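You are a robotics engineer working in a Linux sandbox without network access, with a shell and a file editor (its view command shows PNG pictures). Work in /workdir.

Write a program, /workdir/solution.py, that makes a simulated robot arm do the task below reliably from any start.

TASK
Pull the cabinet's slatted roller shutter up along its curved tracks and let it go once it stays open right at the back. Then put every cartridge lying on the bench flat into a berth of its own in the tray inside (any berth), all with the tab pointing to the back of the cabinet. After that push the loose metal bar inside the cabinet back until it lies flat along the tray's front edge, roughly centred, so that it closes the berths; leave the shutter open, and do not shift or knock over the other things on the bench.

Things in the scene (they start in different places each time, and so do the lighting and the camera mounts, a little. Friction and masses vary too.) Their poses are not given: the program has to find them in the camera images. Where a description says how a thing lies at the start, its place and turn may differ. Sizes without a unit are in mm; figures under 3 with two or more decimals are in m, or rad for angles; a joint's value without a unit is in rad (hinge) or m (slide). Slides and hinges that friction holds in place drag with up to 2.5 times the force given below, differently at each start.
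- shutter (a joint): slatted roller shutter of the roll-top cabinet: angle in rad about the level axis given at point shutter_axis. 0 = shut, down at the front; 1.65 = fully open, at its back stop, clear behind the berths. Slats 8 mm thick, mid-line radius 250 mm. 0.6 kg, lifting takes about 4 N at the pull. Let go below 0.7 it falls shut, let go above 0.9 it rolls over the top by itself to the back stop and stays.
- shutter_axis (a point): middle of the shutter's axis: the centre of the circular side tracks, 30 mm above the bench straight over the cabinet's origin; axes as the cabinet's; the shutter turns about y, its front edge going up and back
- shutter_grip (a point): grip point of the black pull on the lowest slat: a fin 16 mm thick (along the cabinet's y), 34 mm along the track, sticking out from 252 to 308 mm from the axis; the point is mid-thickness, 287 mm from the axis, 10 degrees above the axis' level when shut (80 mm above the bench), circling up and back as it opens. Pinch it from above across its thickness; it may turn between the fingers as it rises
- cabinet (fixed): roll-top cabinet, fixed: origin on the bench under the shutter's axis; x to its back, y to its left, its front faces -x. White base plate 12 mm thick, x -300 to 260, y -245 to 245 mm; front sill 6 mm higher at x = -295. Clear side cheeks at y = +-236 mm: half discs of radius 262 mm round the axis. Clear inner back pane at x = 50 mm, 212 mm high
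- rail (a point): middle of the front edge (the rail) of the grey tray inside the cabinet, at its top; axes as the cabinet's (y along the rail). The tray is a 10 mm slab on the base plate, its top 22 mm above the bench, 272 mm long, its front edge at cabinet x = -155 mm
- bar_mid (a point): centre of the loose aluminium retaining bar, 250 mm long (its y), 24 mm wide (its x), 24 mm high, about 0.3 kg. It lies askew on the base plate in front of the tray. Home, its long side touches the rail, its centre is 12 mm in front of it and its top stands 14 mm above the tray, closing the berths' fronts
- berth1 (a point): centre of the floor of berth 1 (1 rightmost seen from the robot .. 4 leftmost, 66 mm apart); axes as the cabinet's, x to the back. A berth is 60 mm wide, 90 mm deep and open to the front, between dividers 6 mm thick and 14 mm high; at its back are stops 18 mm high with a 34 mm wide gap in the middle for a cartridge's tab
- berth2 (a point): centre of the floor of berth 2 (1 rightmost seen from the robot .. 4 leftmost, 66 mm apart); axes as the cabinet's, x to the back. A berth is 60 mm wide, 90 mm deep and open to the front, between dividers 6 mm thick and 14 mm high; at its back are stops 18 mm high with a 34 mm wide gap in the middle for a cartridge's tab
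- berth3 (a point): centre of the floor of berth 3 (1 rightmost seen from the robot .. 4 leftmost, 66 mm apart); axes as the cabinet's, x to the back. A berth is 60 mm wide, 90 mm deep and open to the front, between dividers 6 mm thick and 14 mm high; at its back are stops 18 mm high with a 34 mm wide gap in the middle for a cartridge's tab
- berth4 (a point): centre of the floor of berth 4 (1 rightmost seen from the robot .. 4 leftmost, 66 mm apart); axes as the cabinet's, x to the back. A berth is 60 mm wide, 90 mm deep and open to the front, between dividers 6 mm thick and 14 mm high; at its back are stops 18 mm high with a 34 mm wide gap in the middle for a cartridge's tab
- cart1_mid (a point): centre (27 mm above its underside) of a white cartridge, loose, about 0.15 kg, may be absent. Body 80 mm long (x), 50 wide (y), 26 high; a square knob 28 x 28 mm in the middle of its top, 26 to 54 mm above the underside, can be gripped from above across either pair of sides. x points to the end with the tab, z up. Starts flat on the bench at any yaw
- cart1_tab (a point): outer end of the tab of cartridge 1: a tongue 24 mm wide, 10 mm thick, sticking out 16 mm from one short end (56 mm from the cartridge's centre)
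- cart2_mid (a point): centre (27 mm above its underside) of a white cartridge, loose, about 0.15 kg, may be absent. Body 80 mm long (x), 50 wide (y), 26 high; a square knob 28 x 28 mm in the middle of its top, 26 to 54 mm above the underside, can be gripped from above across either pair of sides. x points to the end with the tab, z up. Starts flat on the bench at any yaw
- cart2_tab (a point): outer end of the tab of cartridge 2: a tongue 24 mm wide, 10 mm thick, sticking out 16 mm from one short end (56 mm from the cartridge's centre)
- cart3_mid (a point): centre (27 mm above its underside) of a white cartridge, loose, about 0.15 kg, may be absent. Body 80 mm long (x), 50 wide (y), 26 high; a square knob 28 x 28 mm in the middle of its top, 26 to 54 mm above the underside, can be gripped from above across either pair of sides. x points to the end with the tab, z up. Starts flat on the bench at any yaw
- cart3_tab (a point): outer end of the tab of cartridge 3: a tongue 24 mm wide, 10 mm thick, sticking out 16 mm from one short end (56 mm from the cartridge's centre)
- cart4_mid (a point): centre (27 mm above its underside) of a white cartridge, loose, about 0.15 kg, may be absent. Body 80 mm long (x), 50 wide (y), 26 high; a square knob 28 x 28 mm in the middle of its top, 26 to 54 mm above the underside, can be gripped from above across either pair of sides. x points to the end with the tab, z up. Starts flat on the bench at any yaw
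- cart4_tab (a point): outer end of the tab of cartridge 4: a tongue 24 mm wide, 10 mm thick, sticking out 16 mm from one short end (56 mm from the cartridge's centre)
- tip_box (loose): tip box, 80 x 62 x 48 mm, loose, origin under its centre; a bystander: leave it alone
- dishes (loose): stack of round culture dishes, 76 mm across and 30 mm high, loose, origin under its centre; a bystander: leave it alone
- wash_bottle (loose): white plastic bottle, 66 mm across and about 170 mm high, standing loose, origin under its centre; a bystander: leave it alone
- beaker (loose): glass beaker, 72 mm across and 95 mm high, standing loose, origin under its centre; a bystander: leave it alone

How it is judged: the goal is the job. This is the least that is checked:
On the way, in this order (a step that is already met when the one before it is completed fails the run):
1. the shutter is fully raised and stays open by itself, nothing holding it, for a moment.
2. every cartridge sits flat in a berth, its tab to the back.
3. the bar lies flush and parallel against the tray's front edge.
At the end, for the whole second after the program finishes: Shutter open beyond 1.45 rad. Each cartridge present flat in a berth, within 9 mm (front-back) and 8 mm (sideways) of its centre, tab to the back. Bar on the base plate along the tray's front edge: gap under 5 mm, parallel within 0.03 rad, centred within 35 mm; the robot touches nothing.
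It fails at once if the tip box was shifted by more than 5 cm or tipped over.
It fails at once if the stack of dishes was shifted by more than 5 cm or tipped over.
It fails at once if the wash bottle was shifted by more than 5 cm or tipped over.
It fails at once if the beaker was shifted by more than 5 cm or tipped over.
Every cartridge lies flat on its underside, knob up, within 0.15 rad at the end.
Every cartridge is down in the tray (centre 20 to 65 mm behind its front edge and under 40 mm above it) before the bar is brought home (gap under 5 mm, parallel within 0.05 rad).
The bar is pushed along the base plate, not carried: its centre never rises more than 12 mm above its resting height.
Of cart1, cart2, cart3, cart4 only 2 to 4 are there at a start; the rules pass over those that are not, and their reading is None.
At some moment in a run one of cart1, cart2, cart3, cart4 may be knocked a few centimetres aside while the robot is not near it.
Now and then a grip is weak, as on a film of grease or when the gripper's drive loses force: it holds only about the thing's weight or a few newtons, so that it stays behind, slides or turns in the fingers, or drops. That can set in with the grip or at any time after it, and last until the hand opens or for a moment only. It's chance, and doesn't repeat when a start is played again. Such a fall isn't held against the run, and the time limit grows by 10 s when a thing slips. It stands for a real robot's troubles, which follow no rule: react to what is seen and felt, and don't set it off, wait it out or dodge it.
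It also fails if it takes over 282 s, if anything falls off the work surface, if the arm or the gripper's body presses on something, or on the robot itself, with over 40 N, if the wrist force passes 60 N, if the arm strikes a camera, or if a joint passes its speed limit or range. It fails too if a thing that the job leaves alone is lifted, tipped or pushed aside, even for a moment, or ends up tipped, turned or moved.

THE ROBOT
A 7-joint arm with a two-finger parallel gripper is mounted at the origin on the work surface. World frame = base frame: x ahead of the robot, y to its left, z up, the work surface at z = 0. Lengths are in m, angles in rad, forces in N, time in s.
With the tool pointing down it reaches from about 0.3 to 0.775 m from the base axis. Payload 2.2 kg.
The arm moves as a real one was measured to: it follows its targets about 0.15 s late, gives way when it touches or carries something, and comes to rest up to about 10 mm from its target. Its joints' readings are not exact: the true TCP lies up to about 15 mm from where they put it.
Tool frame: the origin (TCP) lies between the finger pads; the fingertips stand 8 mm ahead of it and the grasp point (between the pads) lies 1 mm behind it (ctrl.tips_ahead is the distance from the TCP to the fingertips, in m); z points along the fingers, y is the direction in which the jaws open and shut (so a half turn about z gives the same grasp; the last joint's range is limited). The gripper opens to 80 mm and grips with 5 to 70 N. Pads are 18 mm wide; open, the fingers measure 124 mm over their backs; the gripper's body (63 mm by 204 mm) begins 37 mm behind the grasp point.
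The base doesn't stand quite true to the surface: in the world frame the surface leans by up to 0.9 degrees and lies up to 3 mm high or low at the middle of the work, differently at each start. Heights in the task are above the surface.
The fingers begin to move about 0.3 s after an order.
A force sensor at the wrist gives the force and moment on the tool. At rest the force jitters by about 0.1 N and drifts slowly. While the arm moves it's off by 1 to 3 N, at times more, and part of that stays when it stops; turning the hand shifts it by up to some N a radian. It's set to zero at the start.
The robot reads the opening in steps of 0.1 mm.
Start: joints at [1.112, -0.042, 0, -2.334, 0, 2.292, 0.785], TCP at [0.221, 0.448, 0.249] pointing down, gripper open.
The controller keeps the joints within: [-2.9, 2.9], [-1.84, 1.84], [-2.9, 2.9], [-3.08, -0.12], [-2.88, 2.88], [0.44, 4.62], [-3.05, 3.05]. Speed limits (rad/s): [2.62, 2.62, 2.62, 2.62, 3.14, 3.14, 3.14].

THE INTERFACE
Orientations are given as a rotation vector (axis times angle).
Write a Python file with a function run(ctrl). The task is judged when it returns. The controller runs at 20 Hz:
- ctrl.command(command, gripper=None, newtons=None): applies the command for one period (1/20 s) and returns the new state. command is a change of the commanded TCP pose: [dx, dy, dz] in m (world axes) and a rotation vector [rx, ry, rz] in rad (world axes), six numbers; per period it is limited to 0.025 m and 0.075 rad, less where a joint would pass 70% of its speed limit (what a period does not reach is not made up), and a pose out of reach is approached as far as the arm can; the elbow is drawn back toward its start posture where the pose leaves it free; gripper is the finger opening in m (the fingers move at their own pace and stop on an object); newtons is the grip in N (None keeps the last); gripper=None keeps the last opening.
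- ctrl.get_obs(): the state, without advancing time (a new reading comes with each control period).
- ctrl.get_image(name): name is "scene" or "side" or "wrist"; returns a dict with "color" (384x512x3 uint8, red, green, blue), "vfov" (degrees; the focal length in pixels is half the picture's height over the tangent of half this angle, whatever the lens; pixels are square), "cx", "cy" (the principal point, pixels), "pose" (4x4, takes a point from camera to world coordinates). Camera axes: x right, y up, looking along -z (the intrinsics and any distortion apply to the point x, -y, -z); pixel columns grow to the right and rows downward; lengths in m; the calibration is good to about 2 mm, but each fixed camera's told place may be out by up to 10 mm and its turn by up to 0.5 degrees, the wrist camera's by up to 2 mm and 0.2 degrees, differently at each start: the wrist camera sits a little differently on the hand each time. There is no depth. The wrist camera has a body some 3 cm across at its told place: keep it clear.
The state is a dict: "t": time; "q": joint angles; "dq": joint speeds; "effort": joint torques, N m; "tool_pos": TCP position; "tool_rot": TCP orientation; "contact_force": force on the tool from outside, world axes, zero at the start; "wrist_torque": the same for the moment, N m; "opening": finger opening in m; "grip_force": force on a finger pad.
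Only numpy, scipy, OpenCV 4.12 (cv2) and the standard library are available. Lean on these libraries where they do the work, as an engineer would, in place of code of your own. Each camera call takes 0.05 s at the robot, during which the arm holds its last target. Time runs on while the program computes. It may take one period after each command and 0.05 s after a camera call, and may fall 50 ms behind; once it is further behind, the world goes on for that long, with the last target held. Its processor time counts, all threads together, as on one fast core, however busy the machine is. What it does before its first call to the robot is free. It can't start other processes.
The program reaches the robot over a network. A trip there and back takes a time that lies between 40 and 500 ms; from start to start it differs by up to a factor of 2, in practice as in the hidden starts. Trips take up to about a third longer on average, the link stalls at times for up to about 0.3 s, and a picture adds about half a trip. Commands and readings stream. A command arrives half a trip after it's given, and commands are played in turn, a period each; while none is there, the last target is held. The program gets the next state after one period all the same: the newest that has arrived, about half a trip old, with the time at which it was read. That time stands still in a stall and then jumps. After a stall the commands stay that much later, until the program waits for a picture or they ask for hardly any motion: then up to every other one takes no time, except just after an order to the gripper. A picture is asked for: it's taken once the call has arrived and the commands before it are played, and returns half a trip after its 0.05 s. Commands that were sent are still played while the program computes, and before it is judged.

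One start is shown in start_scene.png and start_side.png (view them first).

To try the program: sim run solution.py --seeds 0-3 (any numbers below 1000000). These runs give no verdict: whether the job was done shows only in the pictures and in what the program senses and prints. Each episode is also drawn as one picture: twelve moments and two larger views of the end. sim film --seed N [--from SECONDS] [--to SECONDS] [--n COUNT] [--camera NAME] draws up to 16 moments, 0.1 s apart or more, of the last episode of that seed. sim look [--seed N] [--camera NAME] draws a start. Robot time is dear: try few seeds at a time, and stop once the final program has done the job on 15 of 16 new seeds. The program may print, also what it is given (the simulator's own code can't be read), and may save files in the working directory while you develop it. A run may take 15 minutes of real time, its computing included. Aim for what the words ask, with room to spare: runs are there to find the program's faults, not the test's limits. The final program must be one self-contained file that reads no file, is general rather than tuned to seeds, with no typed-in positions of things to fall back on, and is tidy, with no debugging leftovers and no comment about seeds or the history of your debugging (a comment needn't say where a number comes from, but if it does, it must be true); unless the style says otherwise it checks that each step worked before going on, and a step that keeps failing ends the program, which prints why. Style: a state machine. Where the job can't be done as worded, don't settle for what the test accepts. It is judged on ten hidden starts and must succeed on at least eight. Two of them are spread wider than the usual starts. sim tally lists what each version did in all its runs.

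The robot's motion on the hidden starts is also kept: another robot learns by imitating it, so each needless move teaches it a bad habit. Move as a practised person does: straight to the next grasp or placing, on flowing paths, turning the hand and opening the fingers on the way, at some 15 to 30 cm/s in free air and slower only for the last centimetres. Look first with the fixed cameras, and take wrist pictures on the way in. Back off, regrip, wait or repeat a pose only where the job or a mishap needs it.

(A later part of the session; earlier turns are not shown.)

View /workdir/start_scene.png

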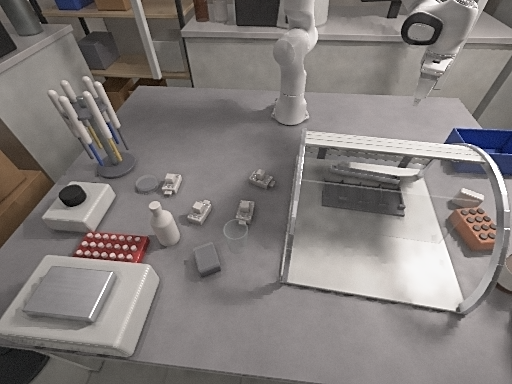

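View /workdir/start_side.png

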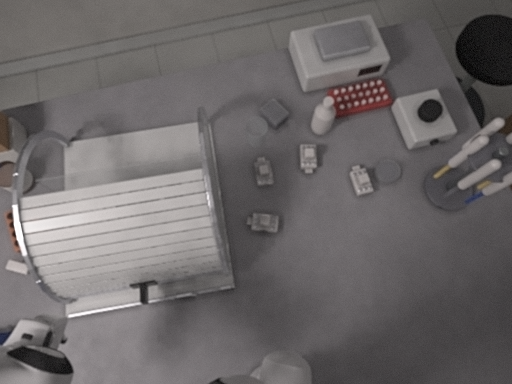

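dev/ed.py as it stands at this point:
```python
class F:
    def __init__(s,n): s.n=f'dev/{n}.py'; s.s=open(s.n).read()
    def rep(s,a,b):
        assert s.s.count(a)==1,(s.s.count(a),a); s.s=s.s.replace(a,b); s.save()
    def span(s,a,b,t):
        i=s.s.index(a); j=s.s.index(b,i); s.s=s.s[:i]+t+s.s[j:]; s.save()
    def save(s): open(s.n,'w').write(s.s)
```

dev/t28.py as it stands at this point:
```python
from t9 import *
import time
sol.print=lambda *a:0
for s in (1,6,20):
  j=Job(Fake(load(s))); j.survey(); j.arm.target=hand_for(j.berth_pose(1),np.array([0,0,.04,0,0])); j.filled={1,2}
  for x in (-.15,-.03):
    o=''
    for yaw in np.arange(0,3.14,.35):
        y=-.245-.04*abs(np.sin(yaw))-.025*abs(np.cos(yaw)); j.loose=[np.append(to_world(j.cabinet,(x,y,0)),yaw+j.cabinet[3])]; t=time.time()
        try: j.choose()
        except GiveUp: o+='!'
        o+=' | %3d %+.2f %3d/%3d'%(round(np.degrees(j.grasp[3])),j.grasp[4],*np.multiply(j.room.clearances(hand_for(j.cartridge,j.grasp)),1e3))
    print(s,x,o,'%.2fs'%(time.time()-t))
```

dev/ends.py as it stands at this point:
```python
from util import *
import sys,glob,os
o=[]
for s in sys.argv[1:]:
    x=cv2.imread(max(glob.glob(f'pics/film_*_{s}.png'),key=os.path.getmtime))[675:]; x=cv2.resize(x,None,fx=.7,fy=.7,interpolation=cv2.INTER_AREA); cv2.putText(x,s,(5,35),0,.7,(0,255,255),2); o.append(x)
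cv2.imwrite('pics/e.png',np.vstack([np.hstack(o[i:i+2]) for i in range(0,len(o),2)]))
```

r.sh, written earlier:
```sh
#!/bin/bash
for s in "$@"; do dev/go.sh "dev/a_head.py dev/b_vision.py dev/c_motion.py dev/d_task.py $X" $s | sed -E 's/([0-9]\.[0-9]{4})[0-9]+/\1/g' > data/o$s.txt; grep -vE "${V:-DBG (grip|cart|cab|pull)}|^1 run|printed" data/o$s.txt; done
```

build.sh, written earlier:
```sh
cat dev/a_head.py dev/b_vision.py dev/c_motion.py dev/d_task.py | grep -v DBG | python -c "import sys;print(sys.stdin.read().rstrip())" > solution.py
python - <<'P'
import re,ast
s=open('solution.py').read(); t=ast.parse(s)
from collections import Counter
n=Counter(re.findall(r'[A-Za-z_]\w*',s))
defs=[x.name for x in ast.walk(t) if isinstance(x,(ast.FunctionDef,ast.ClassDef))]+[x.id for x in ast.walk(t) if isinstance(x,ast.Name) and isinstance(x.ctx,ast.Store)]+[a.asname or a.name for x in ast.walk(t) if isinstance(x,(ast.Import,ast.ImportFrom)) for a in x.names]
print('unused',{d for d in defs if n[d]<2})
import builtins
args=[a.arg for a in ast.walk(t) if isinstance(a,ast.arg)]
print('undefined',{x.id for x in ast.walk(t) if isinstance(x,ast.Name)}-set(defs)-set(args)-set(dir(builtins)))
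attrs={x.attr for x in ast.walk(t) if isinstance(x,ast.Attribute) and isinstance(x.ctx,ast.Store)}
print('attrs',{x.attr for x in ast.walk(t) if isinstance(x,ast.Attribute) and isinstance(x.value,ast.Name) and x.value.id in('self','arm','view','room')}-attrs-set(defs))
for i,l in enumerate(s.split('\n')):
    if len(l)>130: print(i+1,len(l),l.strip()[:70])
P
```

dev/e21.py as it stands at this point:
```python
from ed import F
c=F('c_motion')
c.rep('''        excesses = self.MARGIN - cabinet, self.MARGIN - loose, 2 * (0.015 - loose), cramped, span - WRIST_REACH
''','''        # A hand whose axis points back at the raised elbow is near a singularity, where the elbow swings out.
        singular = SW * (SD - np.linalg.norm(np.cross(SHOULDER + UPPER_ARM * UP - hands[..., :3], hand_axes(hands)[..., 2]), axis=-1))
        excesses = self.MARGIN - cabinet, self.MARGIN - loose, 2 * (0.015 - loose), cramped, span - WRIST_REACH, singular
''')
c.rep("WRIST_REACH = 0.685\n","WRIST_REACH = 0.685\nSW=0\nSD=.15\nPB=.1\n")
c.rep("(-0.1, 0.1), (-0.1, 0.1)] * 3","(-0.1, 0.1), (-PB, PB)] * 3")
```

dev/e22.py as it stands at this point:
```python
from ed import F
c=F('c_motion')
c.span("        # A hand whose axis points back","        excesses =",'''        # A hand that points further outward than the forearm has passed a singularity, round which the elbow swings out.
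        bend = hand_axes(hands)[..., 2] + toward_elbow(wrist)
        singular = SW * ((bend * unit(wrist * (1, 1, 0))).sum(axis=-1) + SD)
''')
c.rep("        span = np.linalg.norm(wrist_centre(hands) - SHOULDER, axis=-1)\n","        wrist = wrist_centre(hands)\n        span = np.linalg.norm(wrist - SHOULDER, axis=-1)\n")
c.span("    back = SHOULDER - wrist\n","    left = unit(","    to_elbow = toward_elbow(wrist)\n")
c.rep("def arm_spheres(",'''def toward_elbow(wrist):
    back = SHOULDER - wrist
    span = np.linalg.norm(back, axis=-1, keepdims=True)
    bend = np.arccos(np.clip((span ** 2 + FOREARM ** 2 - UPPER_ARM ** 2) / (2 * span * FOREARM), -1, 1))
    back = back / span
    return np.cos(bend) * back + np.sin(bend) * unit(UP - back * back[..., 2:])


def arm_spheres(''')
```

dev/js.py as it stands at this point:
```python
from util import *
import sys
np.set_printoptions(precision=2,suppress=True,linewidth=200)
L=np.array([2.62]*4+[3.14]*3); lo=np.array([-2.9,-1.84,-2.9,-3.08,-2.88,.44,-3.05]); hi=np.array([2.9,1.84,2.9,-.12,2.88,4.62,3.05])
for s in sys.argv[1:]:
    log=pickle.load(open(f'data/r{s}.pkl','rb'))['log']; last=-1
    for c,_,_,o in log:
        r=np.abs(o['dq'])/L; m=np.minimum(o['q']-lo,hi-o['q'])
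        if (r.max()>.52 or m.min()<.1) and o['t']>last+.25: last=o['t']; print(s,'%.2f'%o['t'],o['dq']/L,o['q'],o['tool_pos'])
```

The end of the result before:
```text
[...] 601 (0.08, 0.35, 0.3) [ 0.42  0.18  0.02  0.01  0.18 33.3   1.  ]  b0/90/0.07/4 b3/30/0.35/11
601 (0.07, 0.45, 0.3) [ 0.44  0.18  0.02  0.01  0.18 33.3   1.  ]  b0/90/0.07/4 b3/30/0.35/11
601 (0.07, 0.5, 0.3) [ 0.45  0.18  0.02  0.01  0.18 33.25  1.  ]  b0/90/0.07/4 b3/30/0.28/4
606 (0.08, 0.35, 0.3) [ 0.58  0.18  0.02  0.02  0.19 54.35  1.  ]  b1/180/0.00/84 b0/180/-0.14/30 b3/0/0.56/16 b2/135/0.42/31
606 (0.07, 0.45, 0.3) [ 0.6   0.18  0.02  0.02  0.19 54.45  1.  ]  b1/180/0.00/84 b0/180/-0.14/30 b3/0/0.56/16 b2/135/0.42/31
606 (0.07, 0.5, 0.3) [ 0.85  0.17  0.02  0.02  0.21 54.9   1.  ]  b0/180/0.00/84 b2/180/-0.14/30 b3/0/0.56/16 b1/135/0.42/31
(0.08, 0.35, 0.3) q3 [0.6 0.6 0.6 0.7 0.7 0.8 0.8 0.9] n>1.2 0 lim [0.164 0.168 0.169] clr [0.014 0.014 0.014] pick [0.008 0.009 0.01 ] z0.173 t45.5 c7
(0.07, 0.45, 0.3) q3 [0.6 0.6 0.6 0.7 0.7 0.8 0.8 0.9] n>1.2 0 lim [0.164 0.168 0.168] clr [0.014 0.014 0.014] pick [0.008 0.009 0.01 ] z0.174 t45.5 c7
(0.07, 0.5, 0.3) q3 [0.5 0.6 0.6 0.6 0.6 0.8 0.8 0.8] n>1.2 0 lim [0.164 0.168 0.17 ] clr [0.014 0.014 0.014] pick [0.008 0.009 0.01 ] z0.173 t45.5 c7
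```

```bash
cd /workdir && cat > dev/e24.py <<'E'
from ed import F
c=F('c_motion')
c.rep("        excesses = self.MARGIN - cabinet, self.MARGIN - loose, 2 * (0.015 - loose), cramped,","        tight = 2.5 * (0.016 - np.minimum(cabinet, loose))\n        excesses = self.MARGIN - cabinet, self.MARGIN - loose, tight, cramped,")
E
python dev/e24.py; OMP_NUM_THREADS=1 python dev/t31.py "[(.06,.42,.3),(.07,.45,.3)]" | sort -s -n -k1,1 | grep -v "q3"; OMP_NUM_THREADS=1 python dev/t30.py "[(.06,.42,.3),(.07,.45,.3)]"
```

```text
43 (0.06, 0.42, 0.3) [ 0.33  0.19  0.02  0.01  0.14 54.9   1.  ]  b2/0/0.00/130 b1/180/0.00/171 b0/0/0.00/29 b3/120/0.70/10
43 (0.07, 0.45, 0.3) [ 0.33  0.19  0.02  0.01  0.15 54.9   1.  ]  b2/0/0.00/130 b1/180/0.00/171 b0/0/0.00/29 b3/120/0.70/10
44 (0.06, 0.42, 0.3) [ 0.45  0.18  0.01  0.01  0.15 54.    1.  ]  b0/180/0.00/181 b1/180/0.00/51 b3/90/0.42/30 b2/210/0.49/14
44 (0.07, 0.45, 0.3) [ 0.45  0.18  0.01  0.01  0.15 54.    1.  ]  b0/180/0.00/181 b1/180/0.00/51 b3/90/0.42/30 b2/210/0.49/14
102 (0.06, 0.42, 0.3) [ 0.72  0.18  0.03  0.03  0.22 31.8   0.  ]  b1/180/-0.07/29 b2/0/0.49/29
102 (0.07, 0.45, 0.3) [ 0.61  0.18  0.03  0.03  0.2  32.    0.  ]  b1/180/-0.07/29 b3/0/0.49/29
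103 (0.06, 0.42, 0.3) [ 0.49  0.17  0.03  0.03  0.19 54.1   0.  ]  b1/180/0.00/184 b2/0/0.00/34 b0/0/0.00/45 b3/-90/-0.42/27
103 (0.07, 0.45, 0.3) [ 0.49  0.17  0.03  0.03  0.19 54.1   0.  ]  b1/180/0.00/184 b2/0/0.00/34 b0/0/0.00/45 b3/-90/-0.42/27
406 (0.06, 0.42, 0.3) [ 0.53  0.17  0.03  0.03  0.16 44.2   1.  ]  b1/0/0.00/129 b2/0/0.00/206 b0/-45/0.42/25
406 (0.07, 0.45, 0.3) [ 0.53  0.17  0.03  0.03  0.16 44.2   1.  ]  b1/0/0.00/129 b2/0/0.00/206 b0/-45/0.42/25
501 (0.06, 0.42, 0.3) [ 0.7   0.17  0.03  0.02  0.19 43.9   0.  ]  b1/180/0.21/35 b2/0/0.35/21 b0/180/0.35/19
501 (0.07, 0.45, 0.3) [ 0.67  0.17  0.03  0.02  0.19 44.4   0.  ]  b2/180/0.21/35 b3/0/0.35/21 b1/180/0.35/19
601 (0.06, 0.42, 0.3) [ 0.39  0.18  0.03  0.01  0.18 33.3   1.  ]  b3/30/0.35/11 b0/90/-0.42/7
601 (0.07, 0.45, 0.3) [ 0.45  0.19  0.03  0.01  0.18 33.8   1.  ]  b0/90/-0.42/7 b3/30/0.35/11
606 (0.06, 0.42, 0.3) [ 0.6   0.18  0.02  0.02  0.19 54.6   1.  ]  b1/180/0.00/84 b0/180/-0.14/30 b3/0/0.56/16 b2/135/0.42/31
606 (0.07, 0.45, 0.3) [ 0.64  0.18  0.02  0.02  0.19 54.7   1.  ]  b1/180/0.00/84 b0/180/-0.14/30 b3/0/0.56/16 b2/135/0.42/31
(0.06, 0.42, 0.3) q3 [0.6 0.6 0.6 0.6 0.8 0.8 0.8 0.9] n>1.2 0 lim [0.165 0.166 0.168] clr [0.014 0.014 0.014] pick [0.008 0.009 0.01 ] z0.173 t45.7 c7
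(0.07, 0.45, 0.3) q3 [0.6 0.6 0.6 0.6 0.8 0.8 0.8 0.9] n>1.2 0 lim [0.166 0.168 0.169] clr [0.014 0.014 0.014] pick [0.008 0.009 0.01 ] z0.174 t45.7 c7
```

```bash
cd /workdir && cat > dev/e25.py <<'E'
from ed import F
c=F('c_motion')
c.rep('''        def cost(bulges):''','''        def offsets(bulges):
            """A hand that changes its lean on the way also rises, so that no part of it or its load dips."""
            moves = bulges.reshape(-1, 3, 5) / POSE_SCALE
            moves[..., 2] += 0.06 * (np.hypot(moves[..., 4], 0.1) - 0.1)
            return moves

        def cost(bulges):''')
c.rep("samples[:, 2:5] @ (bulges.reshape(-1, 3, 5) / POSE_SCALE)","samples[:, 2:5] @ offsets(bulges)")
c.rep("bulge.reshape(3, 5) / POSE_SCALE","offsets(bulge)[0]")
c.rep("SW=0\nSD=.15\nPB=.1\n",""); c.rep("SW * ","0.07 * "); c.rep("+ SD)","+ 0.45)"); c.rep("(-PB, PB)","(-0.3, 0.3)")
c.rep("A hand that points further outward than the forearm has passed a singularity, round which the elbow swings out.","A hand that leans outward nearly in line with the forearm nears a singularity, where the elbow swings out.")
E
python dev/e25.py; bash dev/build.sh; OMP_NUM_THREADS=1 python dev/t31.py "[(0,0,0)]" | tail -1;  OMP_NUM_THREADS=1 python dev/t30.py "[(0,0,0)]"; python dev/t28.py; V='DBG (held|tray|cart|cab|pull)' dev/r.sh 601 606 | cut -c1-150; python dev/js.py 601 606; python - <<'E'
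import pickle,numpy as np
for s in (601,606): print(np.abs([l[3]['q'] for l in pickle.load(open(f'data/r{s}.pkl','rb'))['log']]).max(0).round(2))
E
sim tally | tail -2
```

```text
unused {'run'}
undefined set()
attrs set()
(0, 0, 0) q3 [0.3 0.4 0.5 0.5 0.5 0.6 0.6 0.6] n>1.2 0 lim [0.173 0.173 0.176] clr [0.014 0.017 0.022] pick [0.007 0.01  0.014] z0.177 t46.5 c5
(0, 0, 0) q3 [0.6 0.6 0.6 0.7 0.7 0.8 0.8 0.9] n>1.2 0 lim [0.163 0.165 0.168] clr [0.014 0.014 0.014] pick [0.008 0.009 0.01 ] z0.175 t45.7 c7
1 -0.15  |  90 +0.14  -3/191 |  60 +0.70  10/162 |  60 +0.70  12/142 |   0 +0.56   4/169 |   0 +0.63   8/160 |   0 +0.70  11/142 |   0 +0.70   9/121 | 135 +0.00   0/187 | 105 -0.07  -1/181 0.06s
1 -0.03  |  75 +0.70   0/ 80 |  60 +0.70  10/ 70 |  60 +0.70  12/ 65 |  15 +0.63  13/ 65 |   0 +0.63   8/ 69 |   0 +0.70  11/ 66 |   0 +0.70   9/ 61 | -15 +0.63  -3/ 73 | -90 +0.70  13/ 71 0.05s
6 -0.15  |  90 +0.14  -3/185 |  60 +0.70  10/162 |  60 +0.70  12/153 |   0 +0.56   4/169 | -15 +0.56   6/169 | 180 +0.00  -1/187 | 150 +0.00   0/176 | 135 +0.00   0/182 | 105 -0.07   0/176 0.06s
6 -0.03  |  75 +0.70   0/ 71 |  60 +0.70  10/ 62 |  60 +0.70  12/ 57 |  15 +0.63  13/ 58 |  15 +0.70  12/ 58 |  15 +0.70   7/ 64 |   0 +0.70   9/ 60 | -15 +0.56  -6/ 77 | -90 +0.70  13/ 64 0.05s
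20 -0.15  |  90 +0.14  -3/175 |  60 +0.70  10/148 |  75 +0.70   8/135 |   0 +0.56   4/155 |  15 +0.70  12/140 | 180 +0.00  -1/177 | 150 +0.00   2/165 | 135 +0.00   0/171 | 105 -0.07   0/165 0.06s
20 -0.03  |  75 +0.70   0/ 63 |  60 +0.70  10/ 54 |  75 +0.70   8/ 55 |  15 +0.63  13/ 49 |  15 +0.70  12/ 50 |  15 +0.70   7/ 56 |   0 +0.56  -4/ 67 | -15 +0.56  -7/ 68 | -90 +0.70  13/ 54 0.06s
seed 601: ran (44.73 s, 1.6 s of it while the program computed)
  peaks (forces smoothed over 0.04 s; joint_speed as a share of its limit): {'wrist_N': 13.32, 'joint_speed': 0.51}
    DBG choice [ 0.5017 -0.1144  0.0002 -3.0283] 0 [1.5708 0.07  ] 2.2235 [0.0171, 0.1736]
    DBG seat [ 0.0003  0.0001  0.0029  0.0002 -0.0024] [-2.4069 -0.4002  8.6694]
    DBG choice [ 0.7018 -0.1478  0.0002  1.7355] 3 [0.5236 0.35  ] 2.9954 [0.0122, 0.0156]
    DBG seat [-0.0004 -0.0003  0.0022 -0.0029 -0.0016] [-2.1053 -0.435   3.2833]
    DBG placed 0 [ 0.0049 -0.0058  0.0006] -0.0115 [] 0.8564
    DBG placed 3 [ 0.0016 -0.004  -0.0003] 0.0110 [] 0.8474
    DBG bar [-0.2094  0.0022  0.0096] 0.0763 0.9091
    DBG pushed [-0.0015  0.0012  0.0015  0.0093  0.0105] [-9.4938  0.923   3.6564]
    DBG bar end 0.0002 0.0032 -0.0090 0.8882
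    Done: shutter open, 2 cartridges berthed, bar 0 mm from the rail and 3 mm off centre
seed 601 drawn, picture: /workdir/pics/film_126_601.png
seed 606: ran (72.13 s, 2.47 s of it while the program computed)
  peaks (forces smoothed over 0.04 s; joint_speed as a share of its limit): {'wrist_N': 14.79, 'joint_speed': 0.55}
    DBG choice [ 0.4972 -0.4478  0.0002 -0.5385] 1 [3.1416 0.    ] 1.7209 [0.2318, 0.0833]
    DBG seat [ 0.0002 -0.0001 -0.0007  0.0009 -0.0014] [-0.1076 -0.4505  2.1003]
    DBG choice [ 0.5844 -0.3156  0.0003 -1.4986] 0 [ 3.1416 -0.14  ] 1.7026 [0.0939, 0.0297]
    DBG seat [-0.0001 -0.0002 -0.0008 -0.0019 -0.0017] [-2.5756 -0.5179  5.1933]
    DBG choice [ 0.563  -0.1245  0.0003  2.3158] 3 [0.   0.56] 1.7017 [0.0237, 0.0914]
    39.1 s: the cartridge slipped out of the fingers; trying again
    DBG near [-0.1087 -0.3393 -0.0028] [2.3044] 0.8423
    DBG near [-0.158  -0.3016  0.017 ] [-0.0035] 0.3608
    DBG choice [ 0.5691 -0.1275  0.0061  2.3044] 3 [0.   0.56] 1.0105 [0.0279, 0.0872]
    DBG seat [-0.0003 -0.0004  0.0015  0.007   0.0034] [-1.6781 -1.4575  4.3067]
    DBG choice [ 0.6682 -0.192   0.0003 -1.7388] 2 [2.3562 0.35  ] 1.5180 [0.0327, 0.0304]
    DBG seat [ 0.0003 -0.      0.0002 -0.0019  0.001 ] [-0.3116 -0.3932  1.8652]
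    DBG placed 0 [-0.0001 -0.0001  0.0023] -0.0035 [] 0.8890
    DBG placed 1 [ 0.     -0.0014  0.0005] -0.0087 [] 0.8877
    DBG placed 2 [-0.0016 -0.0004  0.0033] 0.0031 [] 0.8880
    DBG placed 3 [0.0024 0.0031 0.003 ] 0.0104 [] 0.8402
    DBG bar [-0.2146 -0.0203  0.0114] 0.0399 0.7820
    DBG pushed [-0.0015 -0.0019  0.0014  0.0001 -0.0182] [-9.5939 -2.4874  3.5829]
    DBG bar end -0.0007 0.0011 -0.0023 0.8567
    Done: shutter open, 4 cartridges berthed, bar 1 mm from the rail and 1 mm off centre
seed 606 drawn, picture: /workdir/pics/film_127_606.png
606 46.83 [ 0.    0.12  0.17  0.11 -0.17  0.12  0.53] [-0.23 -0.27  0.55 -2.8   0.7   2.71 -0.42] [0.39 0.11 0.19]
[1.11 1.1  0.46 2.87 0.68 3.06 2.07]
[1.11 0.81 0.65 2.88 1.07 3.13 2.68]
version 30, dev/_run.py: 2 runs, on seeds 601,606; peak wrist force 15 N, highest fall 0 mm, largest shift of a thing to be left alone 0 mm
The program as it stands hasn't run.
```

```bash
cd /workdir && sim run solution.py --seeds 700-703 | grep -v drawn; python dev/ends.py 700 701 702 703; sim tally | tail -1
```

View /workdir/pics/e.png

```text
seed 700: ran (64.57 s, 1.09 s of it while the program computed)
  peaks (forces smoothed over 0.04 s; joint_speed as a share of its limit): {'wrist_N': 13.41, 'joint_speed': 0.43}
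  printed:
    Done: shutter open, 4 cartridges berthed, bar 2 mm from the rail and 1 mm off centre
seed 701: ran (67.73 s, 2.03 s of it while the program computed)
  peaks (forces smoothed over 0.04 s; joint_speed as a share of its limit): {'wrist_N': 14.47, 'joint_speed': 0.47}
  printed:
    25.2 s: the cartridge is not where it was; trying again
    Done: shutter open, 4 cartridges berthed, bar 0 mm from the rail and 1 mm off centre
seed 702: ran (41.23 s, 1.03 s of it while the program computed)
  peaks (forces smoothed over 0.04 s; joint_speed as a share of its limit): {'wrist_N': 13.01, 'joint_speed': 0.39}
  printed:
    Done: shutter open, 2 cartridges berthed, bar 1 mm from the rail and 1 mm off centre
seed 703: ran (67.59 s, 1.31 s of it while the program computed)
  peaks (forces smoothed over 0.04 s; joint_speed as a share of its limit): {'wrist_N': 13.58, 'joint_speed': 0.53}
  printed:
    Done: shutter open, 4 cartridges berthed, bar 1 mm from the rail and 5 mm off centre
4 run
version 31, solution.py as it stands: 4 runs, on seeds 700-703; peak wrist force 14 N, highest fall 0 mm, largest shift of a thing to be left alone 0 mm
```

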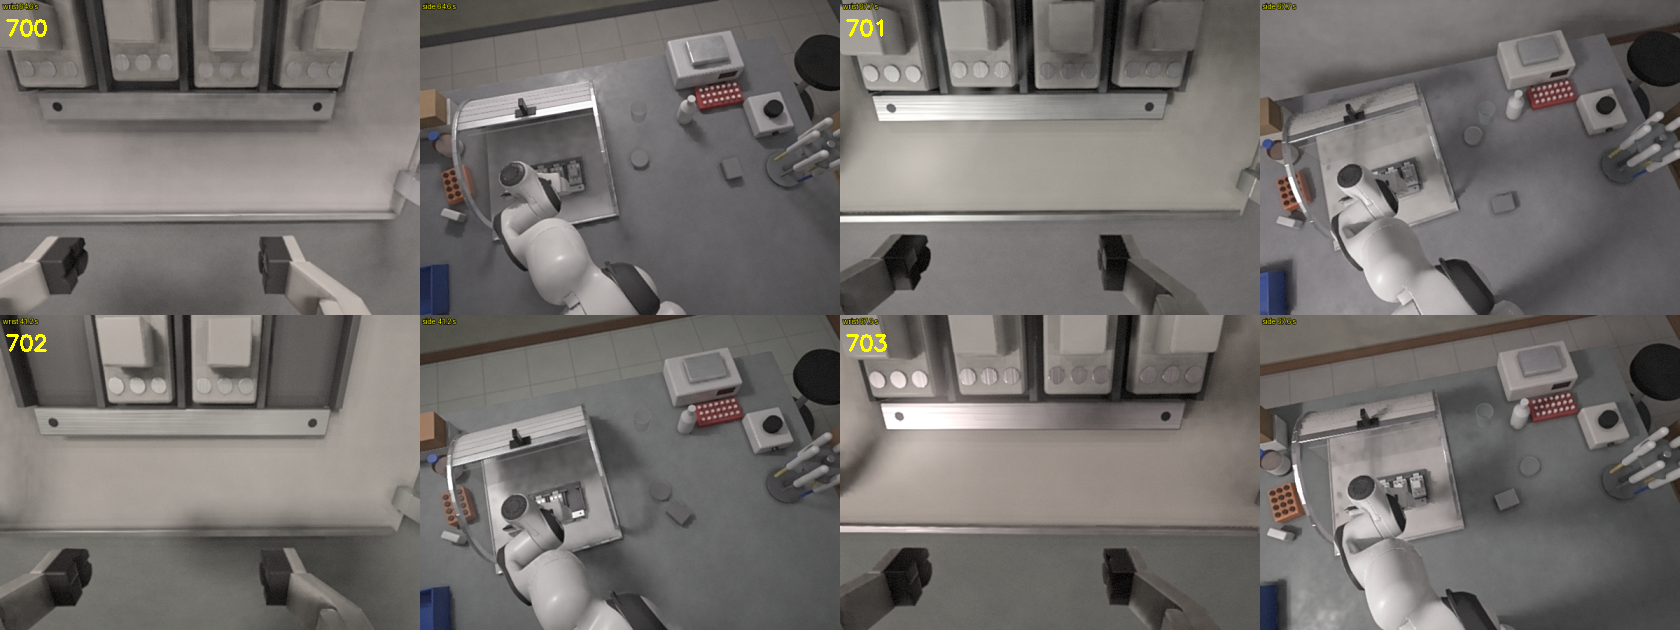

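```bash
cd /workdir && sim run solution.py --seeds 704-707 | grep -v drawn; python dev/ends.py 704 705 706 707; sim tally | tail -1
```

View /workdir/pics/e.png

```text
seed 704: ran (62.96 s, 2.62 s of it while the program computed)
  peaks (forces smoothed over 0.04 s; joint_speed as a share of its limit): {'wrist_N': 12.99, 'joint_speed': 0.45}
  printed:
    47.2 s: a cartridge does not sit in its berth; trying again
    Done: shutter open, 3 cartridges berthed, bar 1 mm from the rail and 3 mm off centre
seed 705: ran (67.78 s, 1.93 s of it while the program computed)
  peaks (forces smoothed over 0.04 s; joint_speed as a share of its limit): {'wrist_N': 14.84, 'joint_speed': 0.45}
  printed:
    47.9 s: the cartridge is not where it was; trying again
    Done: shutter open, 4 cartridges berthed, bar 0 mm from the rail and 7 mm off centre
seed 706: ran (55.98 s, 1.78 s of it while the program computed)
  peaks (forces smoothed over 0.04 s; joint_speed as a share of its limit): {'wrist_N': 12.29, 'joint_speed': 0.47}
  printed:
    Done: shutter open, 3 cartridges berthed, bar 0 mm from the rail and 7 mm off centre
seed 707: ran (81.62 s, 4.54 s of it while the program computed)
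  peaks (forces smoothed over 0.04 s; joint_speed as a share of its limit): {'wrist_N': 15.39, 'joint_speed': 0.49}
  printed:
    64.8 s: a cartridge does not sit in its berth; trying again
    Done: shutter open, 4 cartridges berthed, bar 0 mm from the rail and 6 mm off centre
4 run
version 31, solution.py as it stands: 8 runs, on seeds 700-707; peak wrist force 15 N, highest fall 0 mm, largest shift of a thing to be left alone 0 mm
```

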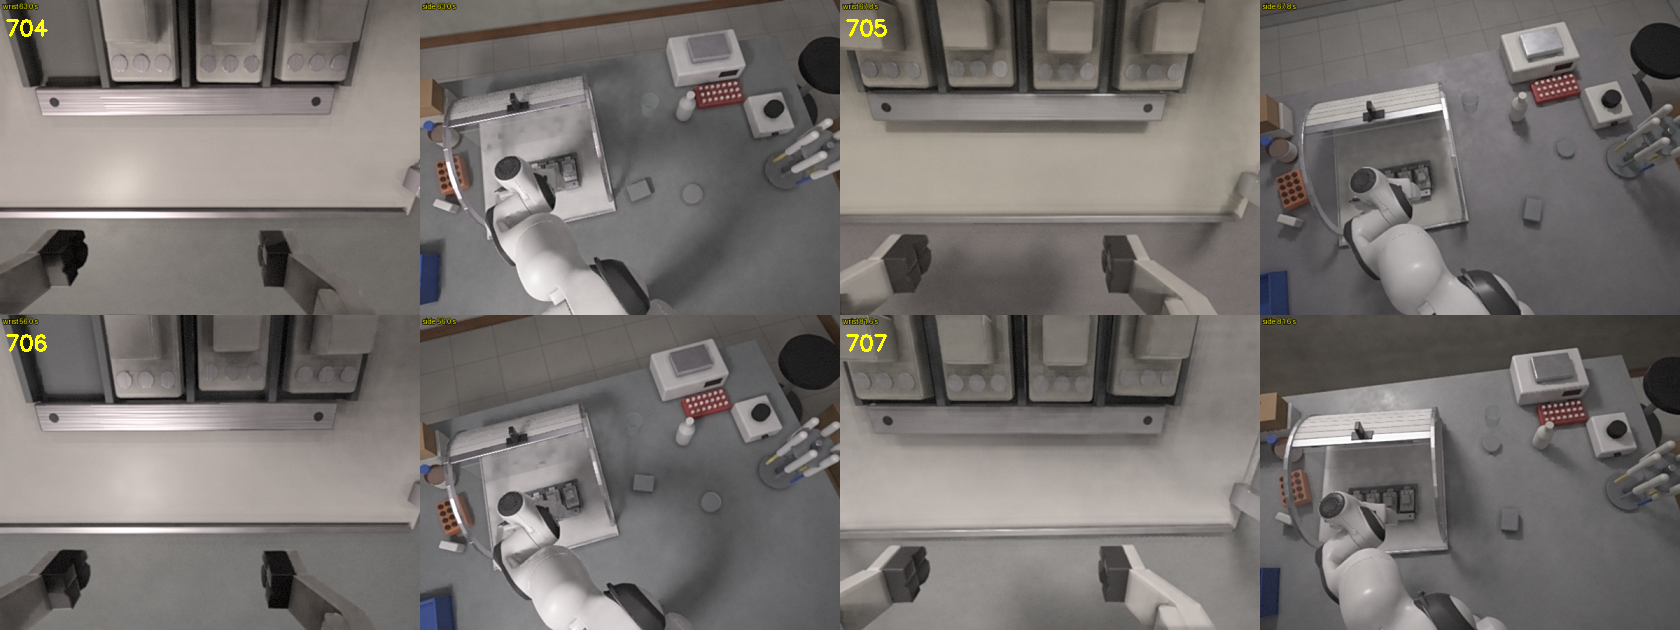

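```bash
cd /workdir && sim run solution.py --seeds 708-711 | grep -v drawn; python dev/ends.py 708 709 710 711; sim tally | tail -1
```

View /workdir/pics/e.png

```text
seed 708: ran (64.98 s, 1.29 s of it while the program computed)
  peaks (forces smoothed over 0.04 s; joint_speed as a share of its limit): {'wrist_N': 12.85, 'joint_speed': 0.51}
  printed:
    Done: shutter open, 4 cartridges berthed, bar 0 mm from the rail and 1 mm off centre
seed 709: ran (56.43 s, 1.32 s of it while the program computed)
  peaks (forces smoothed over 0.04 s; joint_speed as a share of its limit): {'wrist_N': 14.96, 'joint_speed': 0.52}
  printed:
    Done: shutter open, 3 cartridges berthed, bar 1 mm from the rail and 2 mm off centre
seed 710: ran (56.51 s, 1.28 s of it while the program computed)
  peaks (forces smoothed over 0.04 s; joint_speed as a share of its limit): {'wrist_N': 13.06, 'joint_speed': 0.44}
  printed:
    Done: shutter open, 3 cartridges berthed, bar 0 mm from the rail and 2 mm off centre
seed 711: ran (66.31 s, 1.1 s of it while the program computed)
  peaks (forces smoothed over 0.04 s; joint_speed as a share of its limit): {'wrist_N': 16.6, 'joint_speed': 0.52}
  printed:
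    Done: shutter open, 4 cartridges berthed, bar 0 mm from the rail and 1 mm off centre
4 run
version 31, solution.py as it stands: 12 runs, on seeds 700-711; peak wrist force 17 N, highest fall 0 mm, largest shift of a thing to be left alone 0 mm
```

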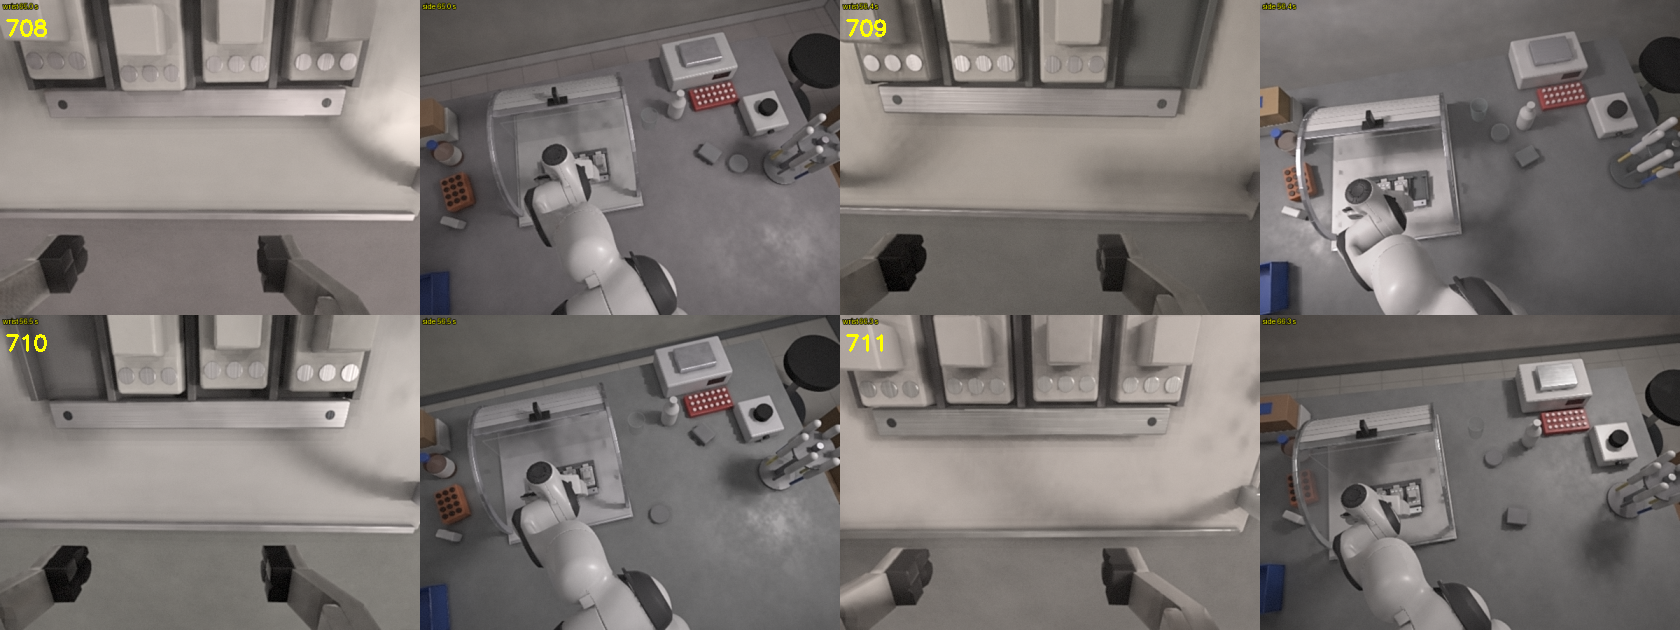

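```bash
cd /workdir && sim run solution.py --seeds 712-715 | grep -v drawn; python dev/ends.py 712 713 714 715; sim tally | tail -1; python - <<'E'
import cv2,subprocess,numpy as np
o=[cv2.imread(subprocess.run(f'sim film --seed {s} --from {t} --to {t+.2} --n 2 --camera wrist',shell=True,capture_output=True,text=True).stdout.split()[-1])[:,:600] for s,t in ((704,47.2),(707,64.8),(708,58.2))]
cv2.imwrite('pics/t.png',np.hstack(o))
E
grep -nciE "DBG|seed|open\(|pickle" solution.py
```

View /workdir/pics/e.png

View /workdir/pics/t.png

```text
seed 712: ran (72.72 s, 1.79 s of it while the program computed)
  peaks (forces smoothed over 0.04 s; joint_speed as a share of its limit): {'wrist_N': 15.46, 'joint_speed': 0.54}
  printed:
    15.9 s: the cartridge slipped out of the fingers; trying again
    Done: shutter open, 4 cartridges berthed, bar 0 mm from the rail and 2 mm off centre
seed 713: ran (67.09 s, 1.93 s of it while the program computed)
  peaks (forces smoothed over 0.04 s; joint_speed as a share of its limit): {'wrist_N': 13.66, 'joint_speed': 0.52}
  printed:
    Done: shutter open, 4 cartridges berthed, bar 0 mm from the rail and 3 mm off centre
seed 714: ran (42.58 s, 0.97 s of it while the program computed)
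  peaks (forces smoothed over 0.04 s; joint_speed as a share of its limit): {'wrist_N': 12.04, 'joint_speed': 0.49}
  printed:
    Done: shutter open, 2 cartridges berthed, bar 1 mm from the rail and 1 mm off centre
seed 715: ran (55.56 s, 1.72 s of it while the program computed)
  peaks (forces smoothed over 0.04 s; joint_speed as a share of its limit): {'wrist_N': 13.85, 'joint_speed': 0.4}
  printed:
    Done: shutter open, 3 cartridges berthed, bar 1 mm from the rail and 3 mm off centre
4 run
version 31, solution.py as it stands: 16 runs, on seeds 700-715; peak wrist force 17 N, highest fall 0 mm, largest shift of a thing to be left alone 0 mm
0
```

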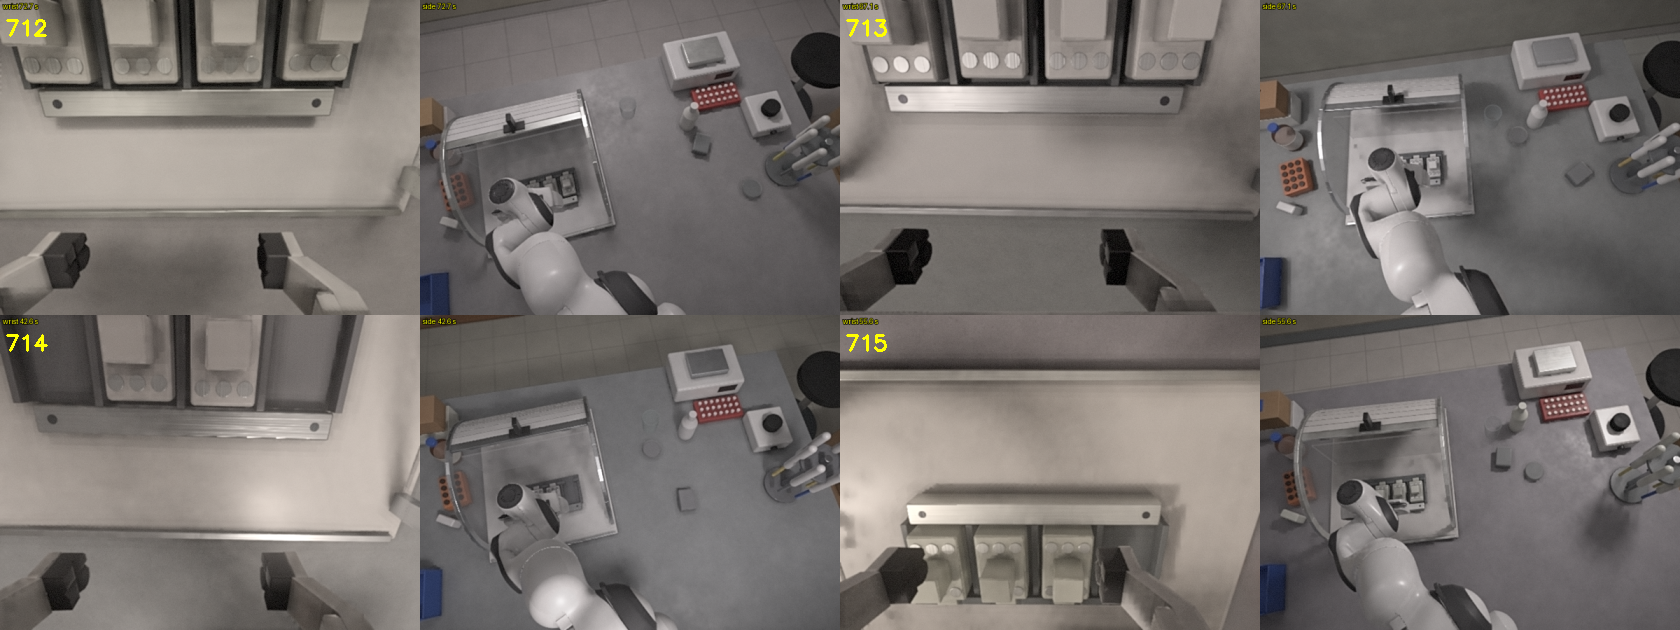

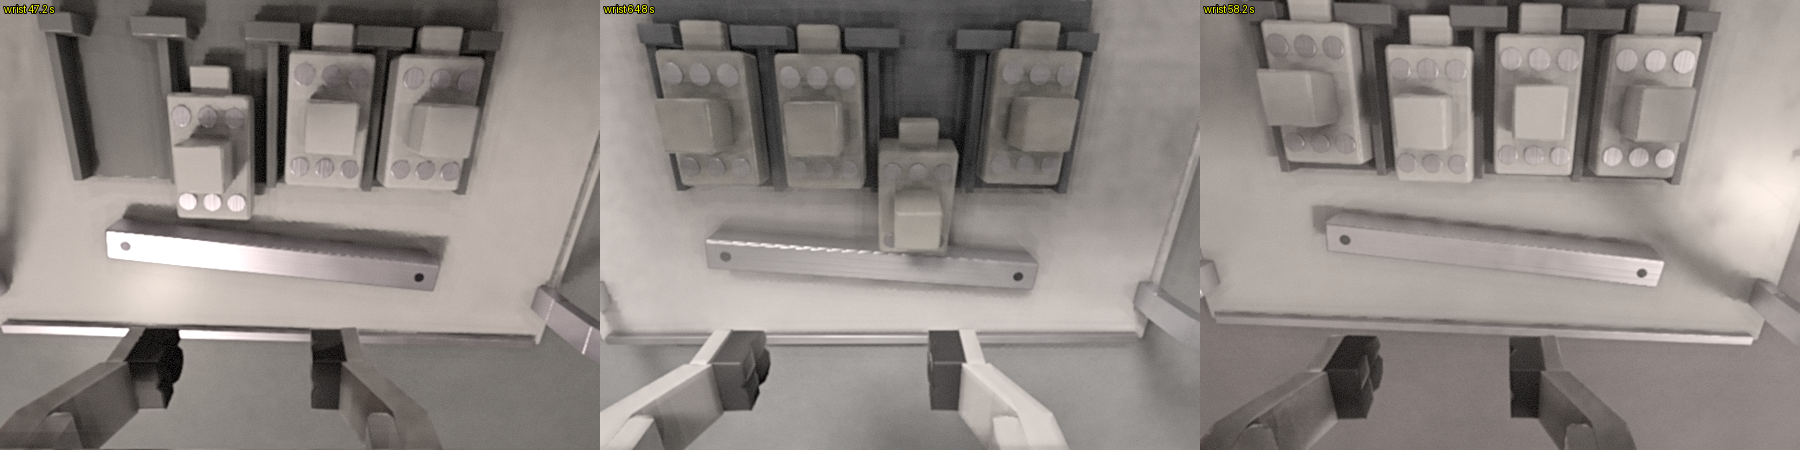

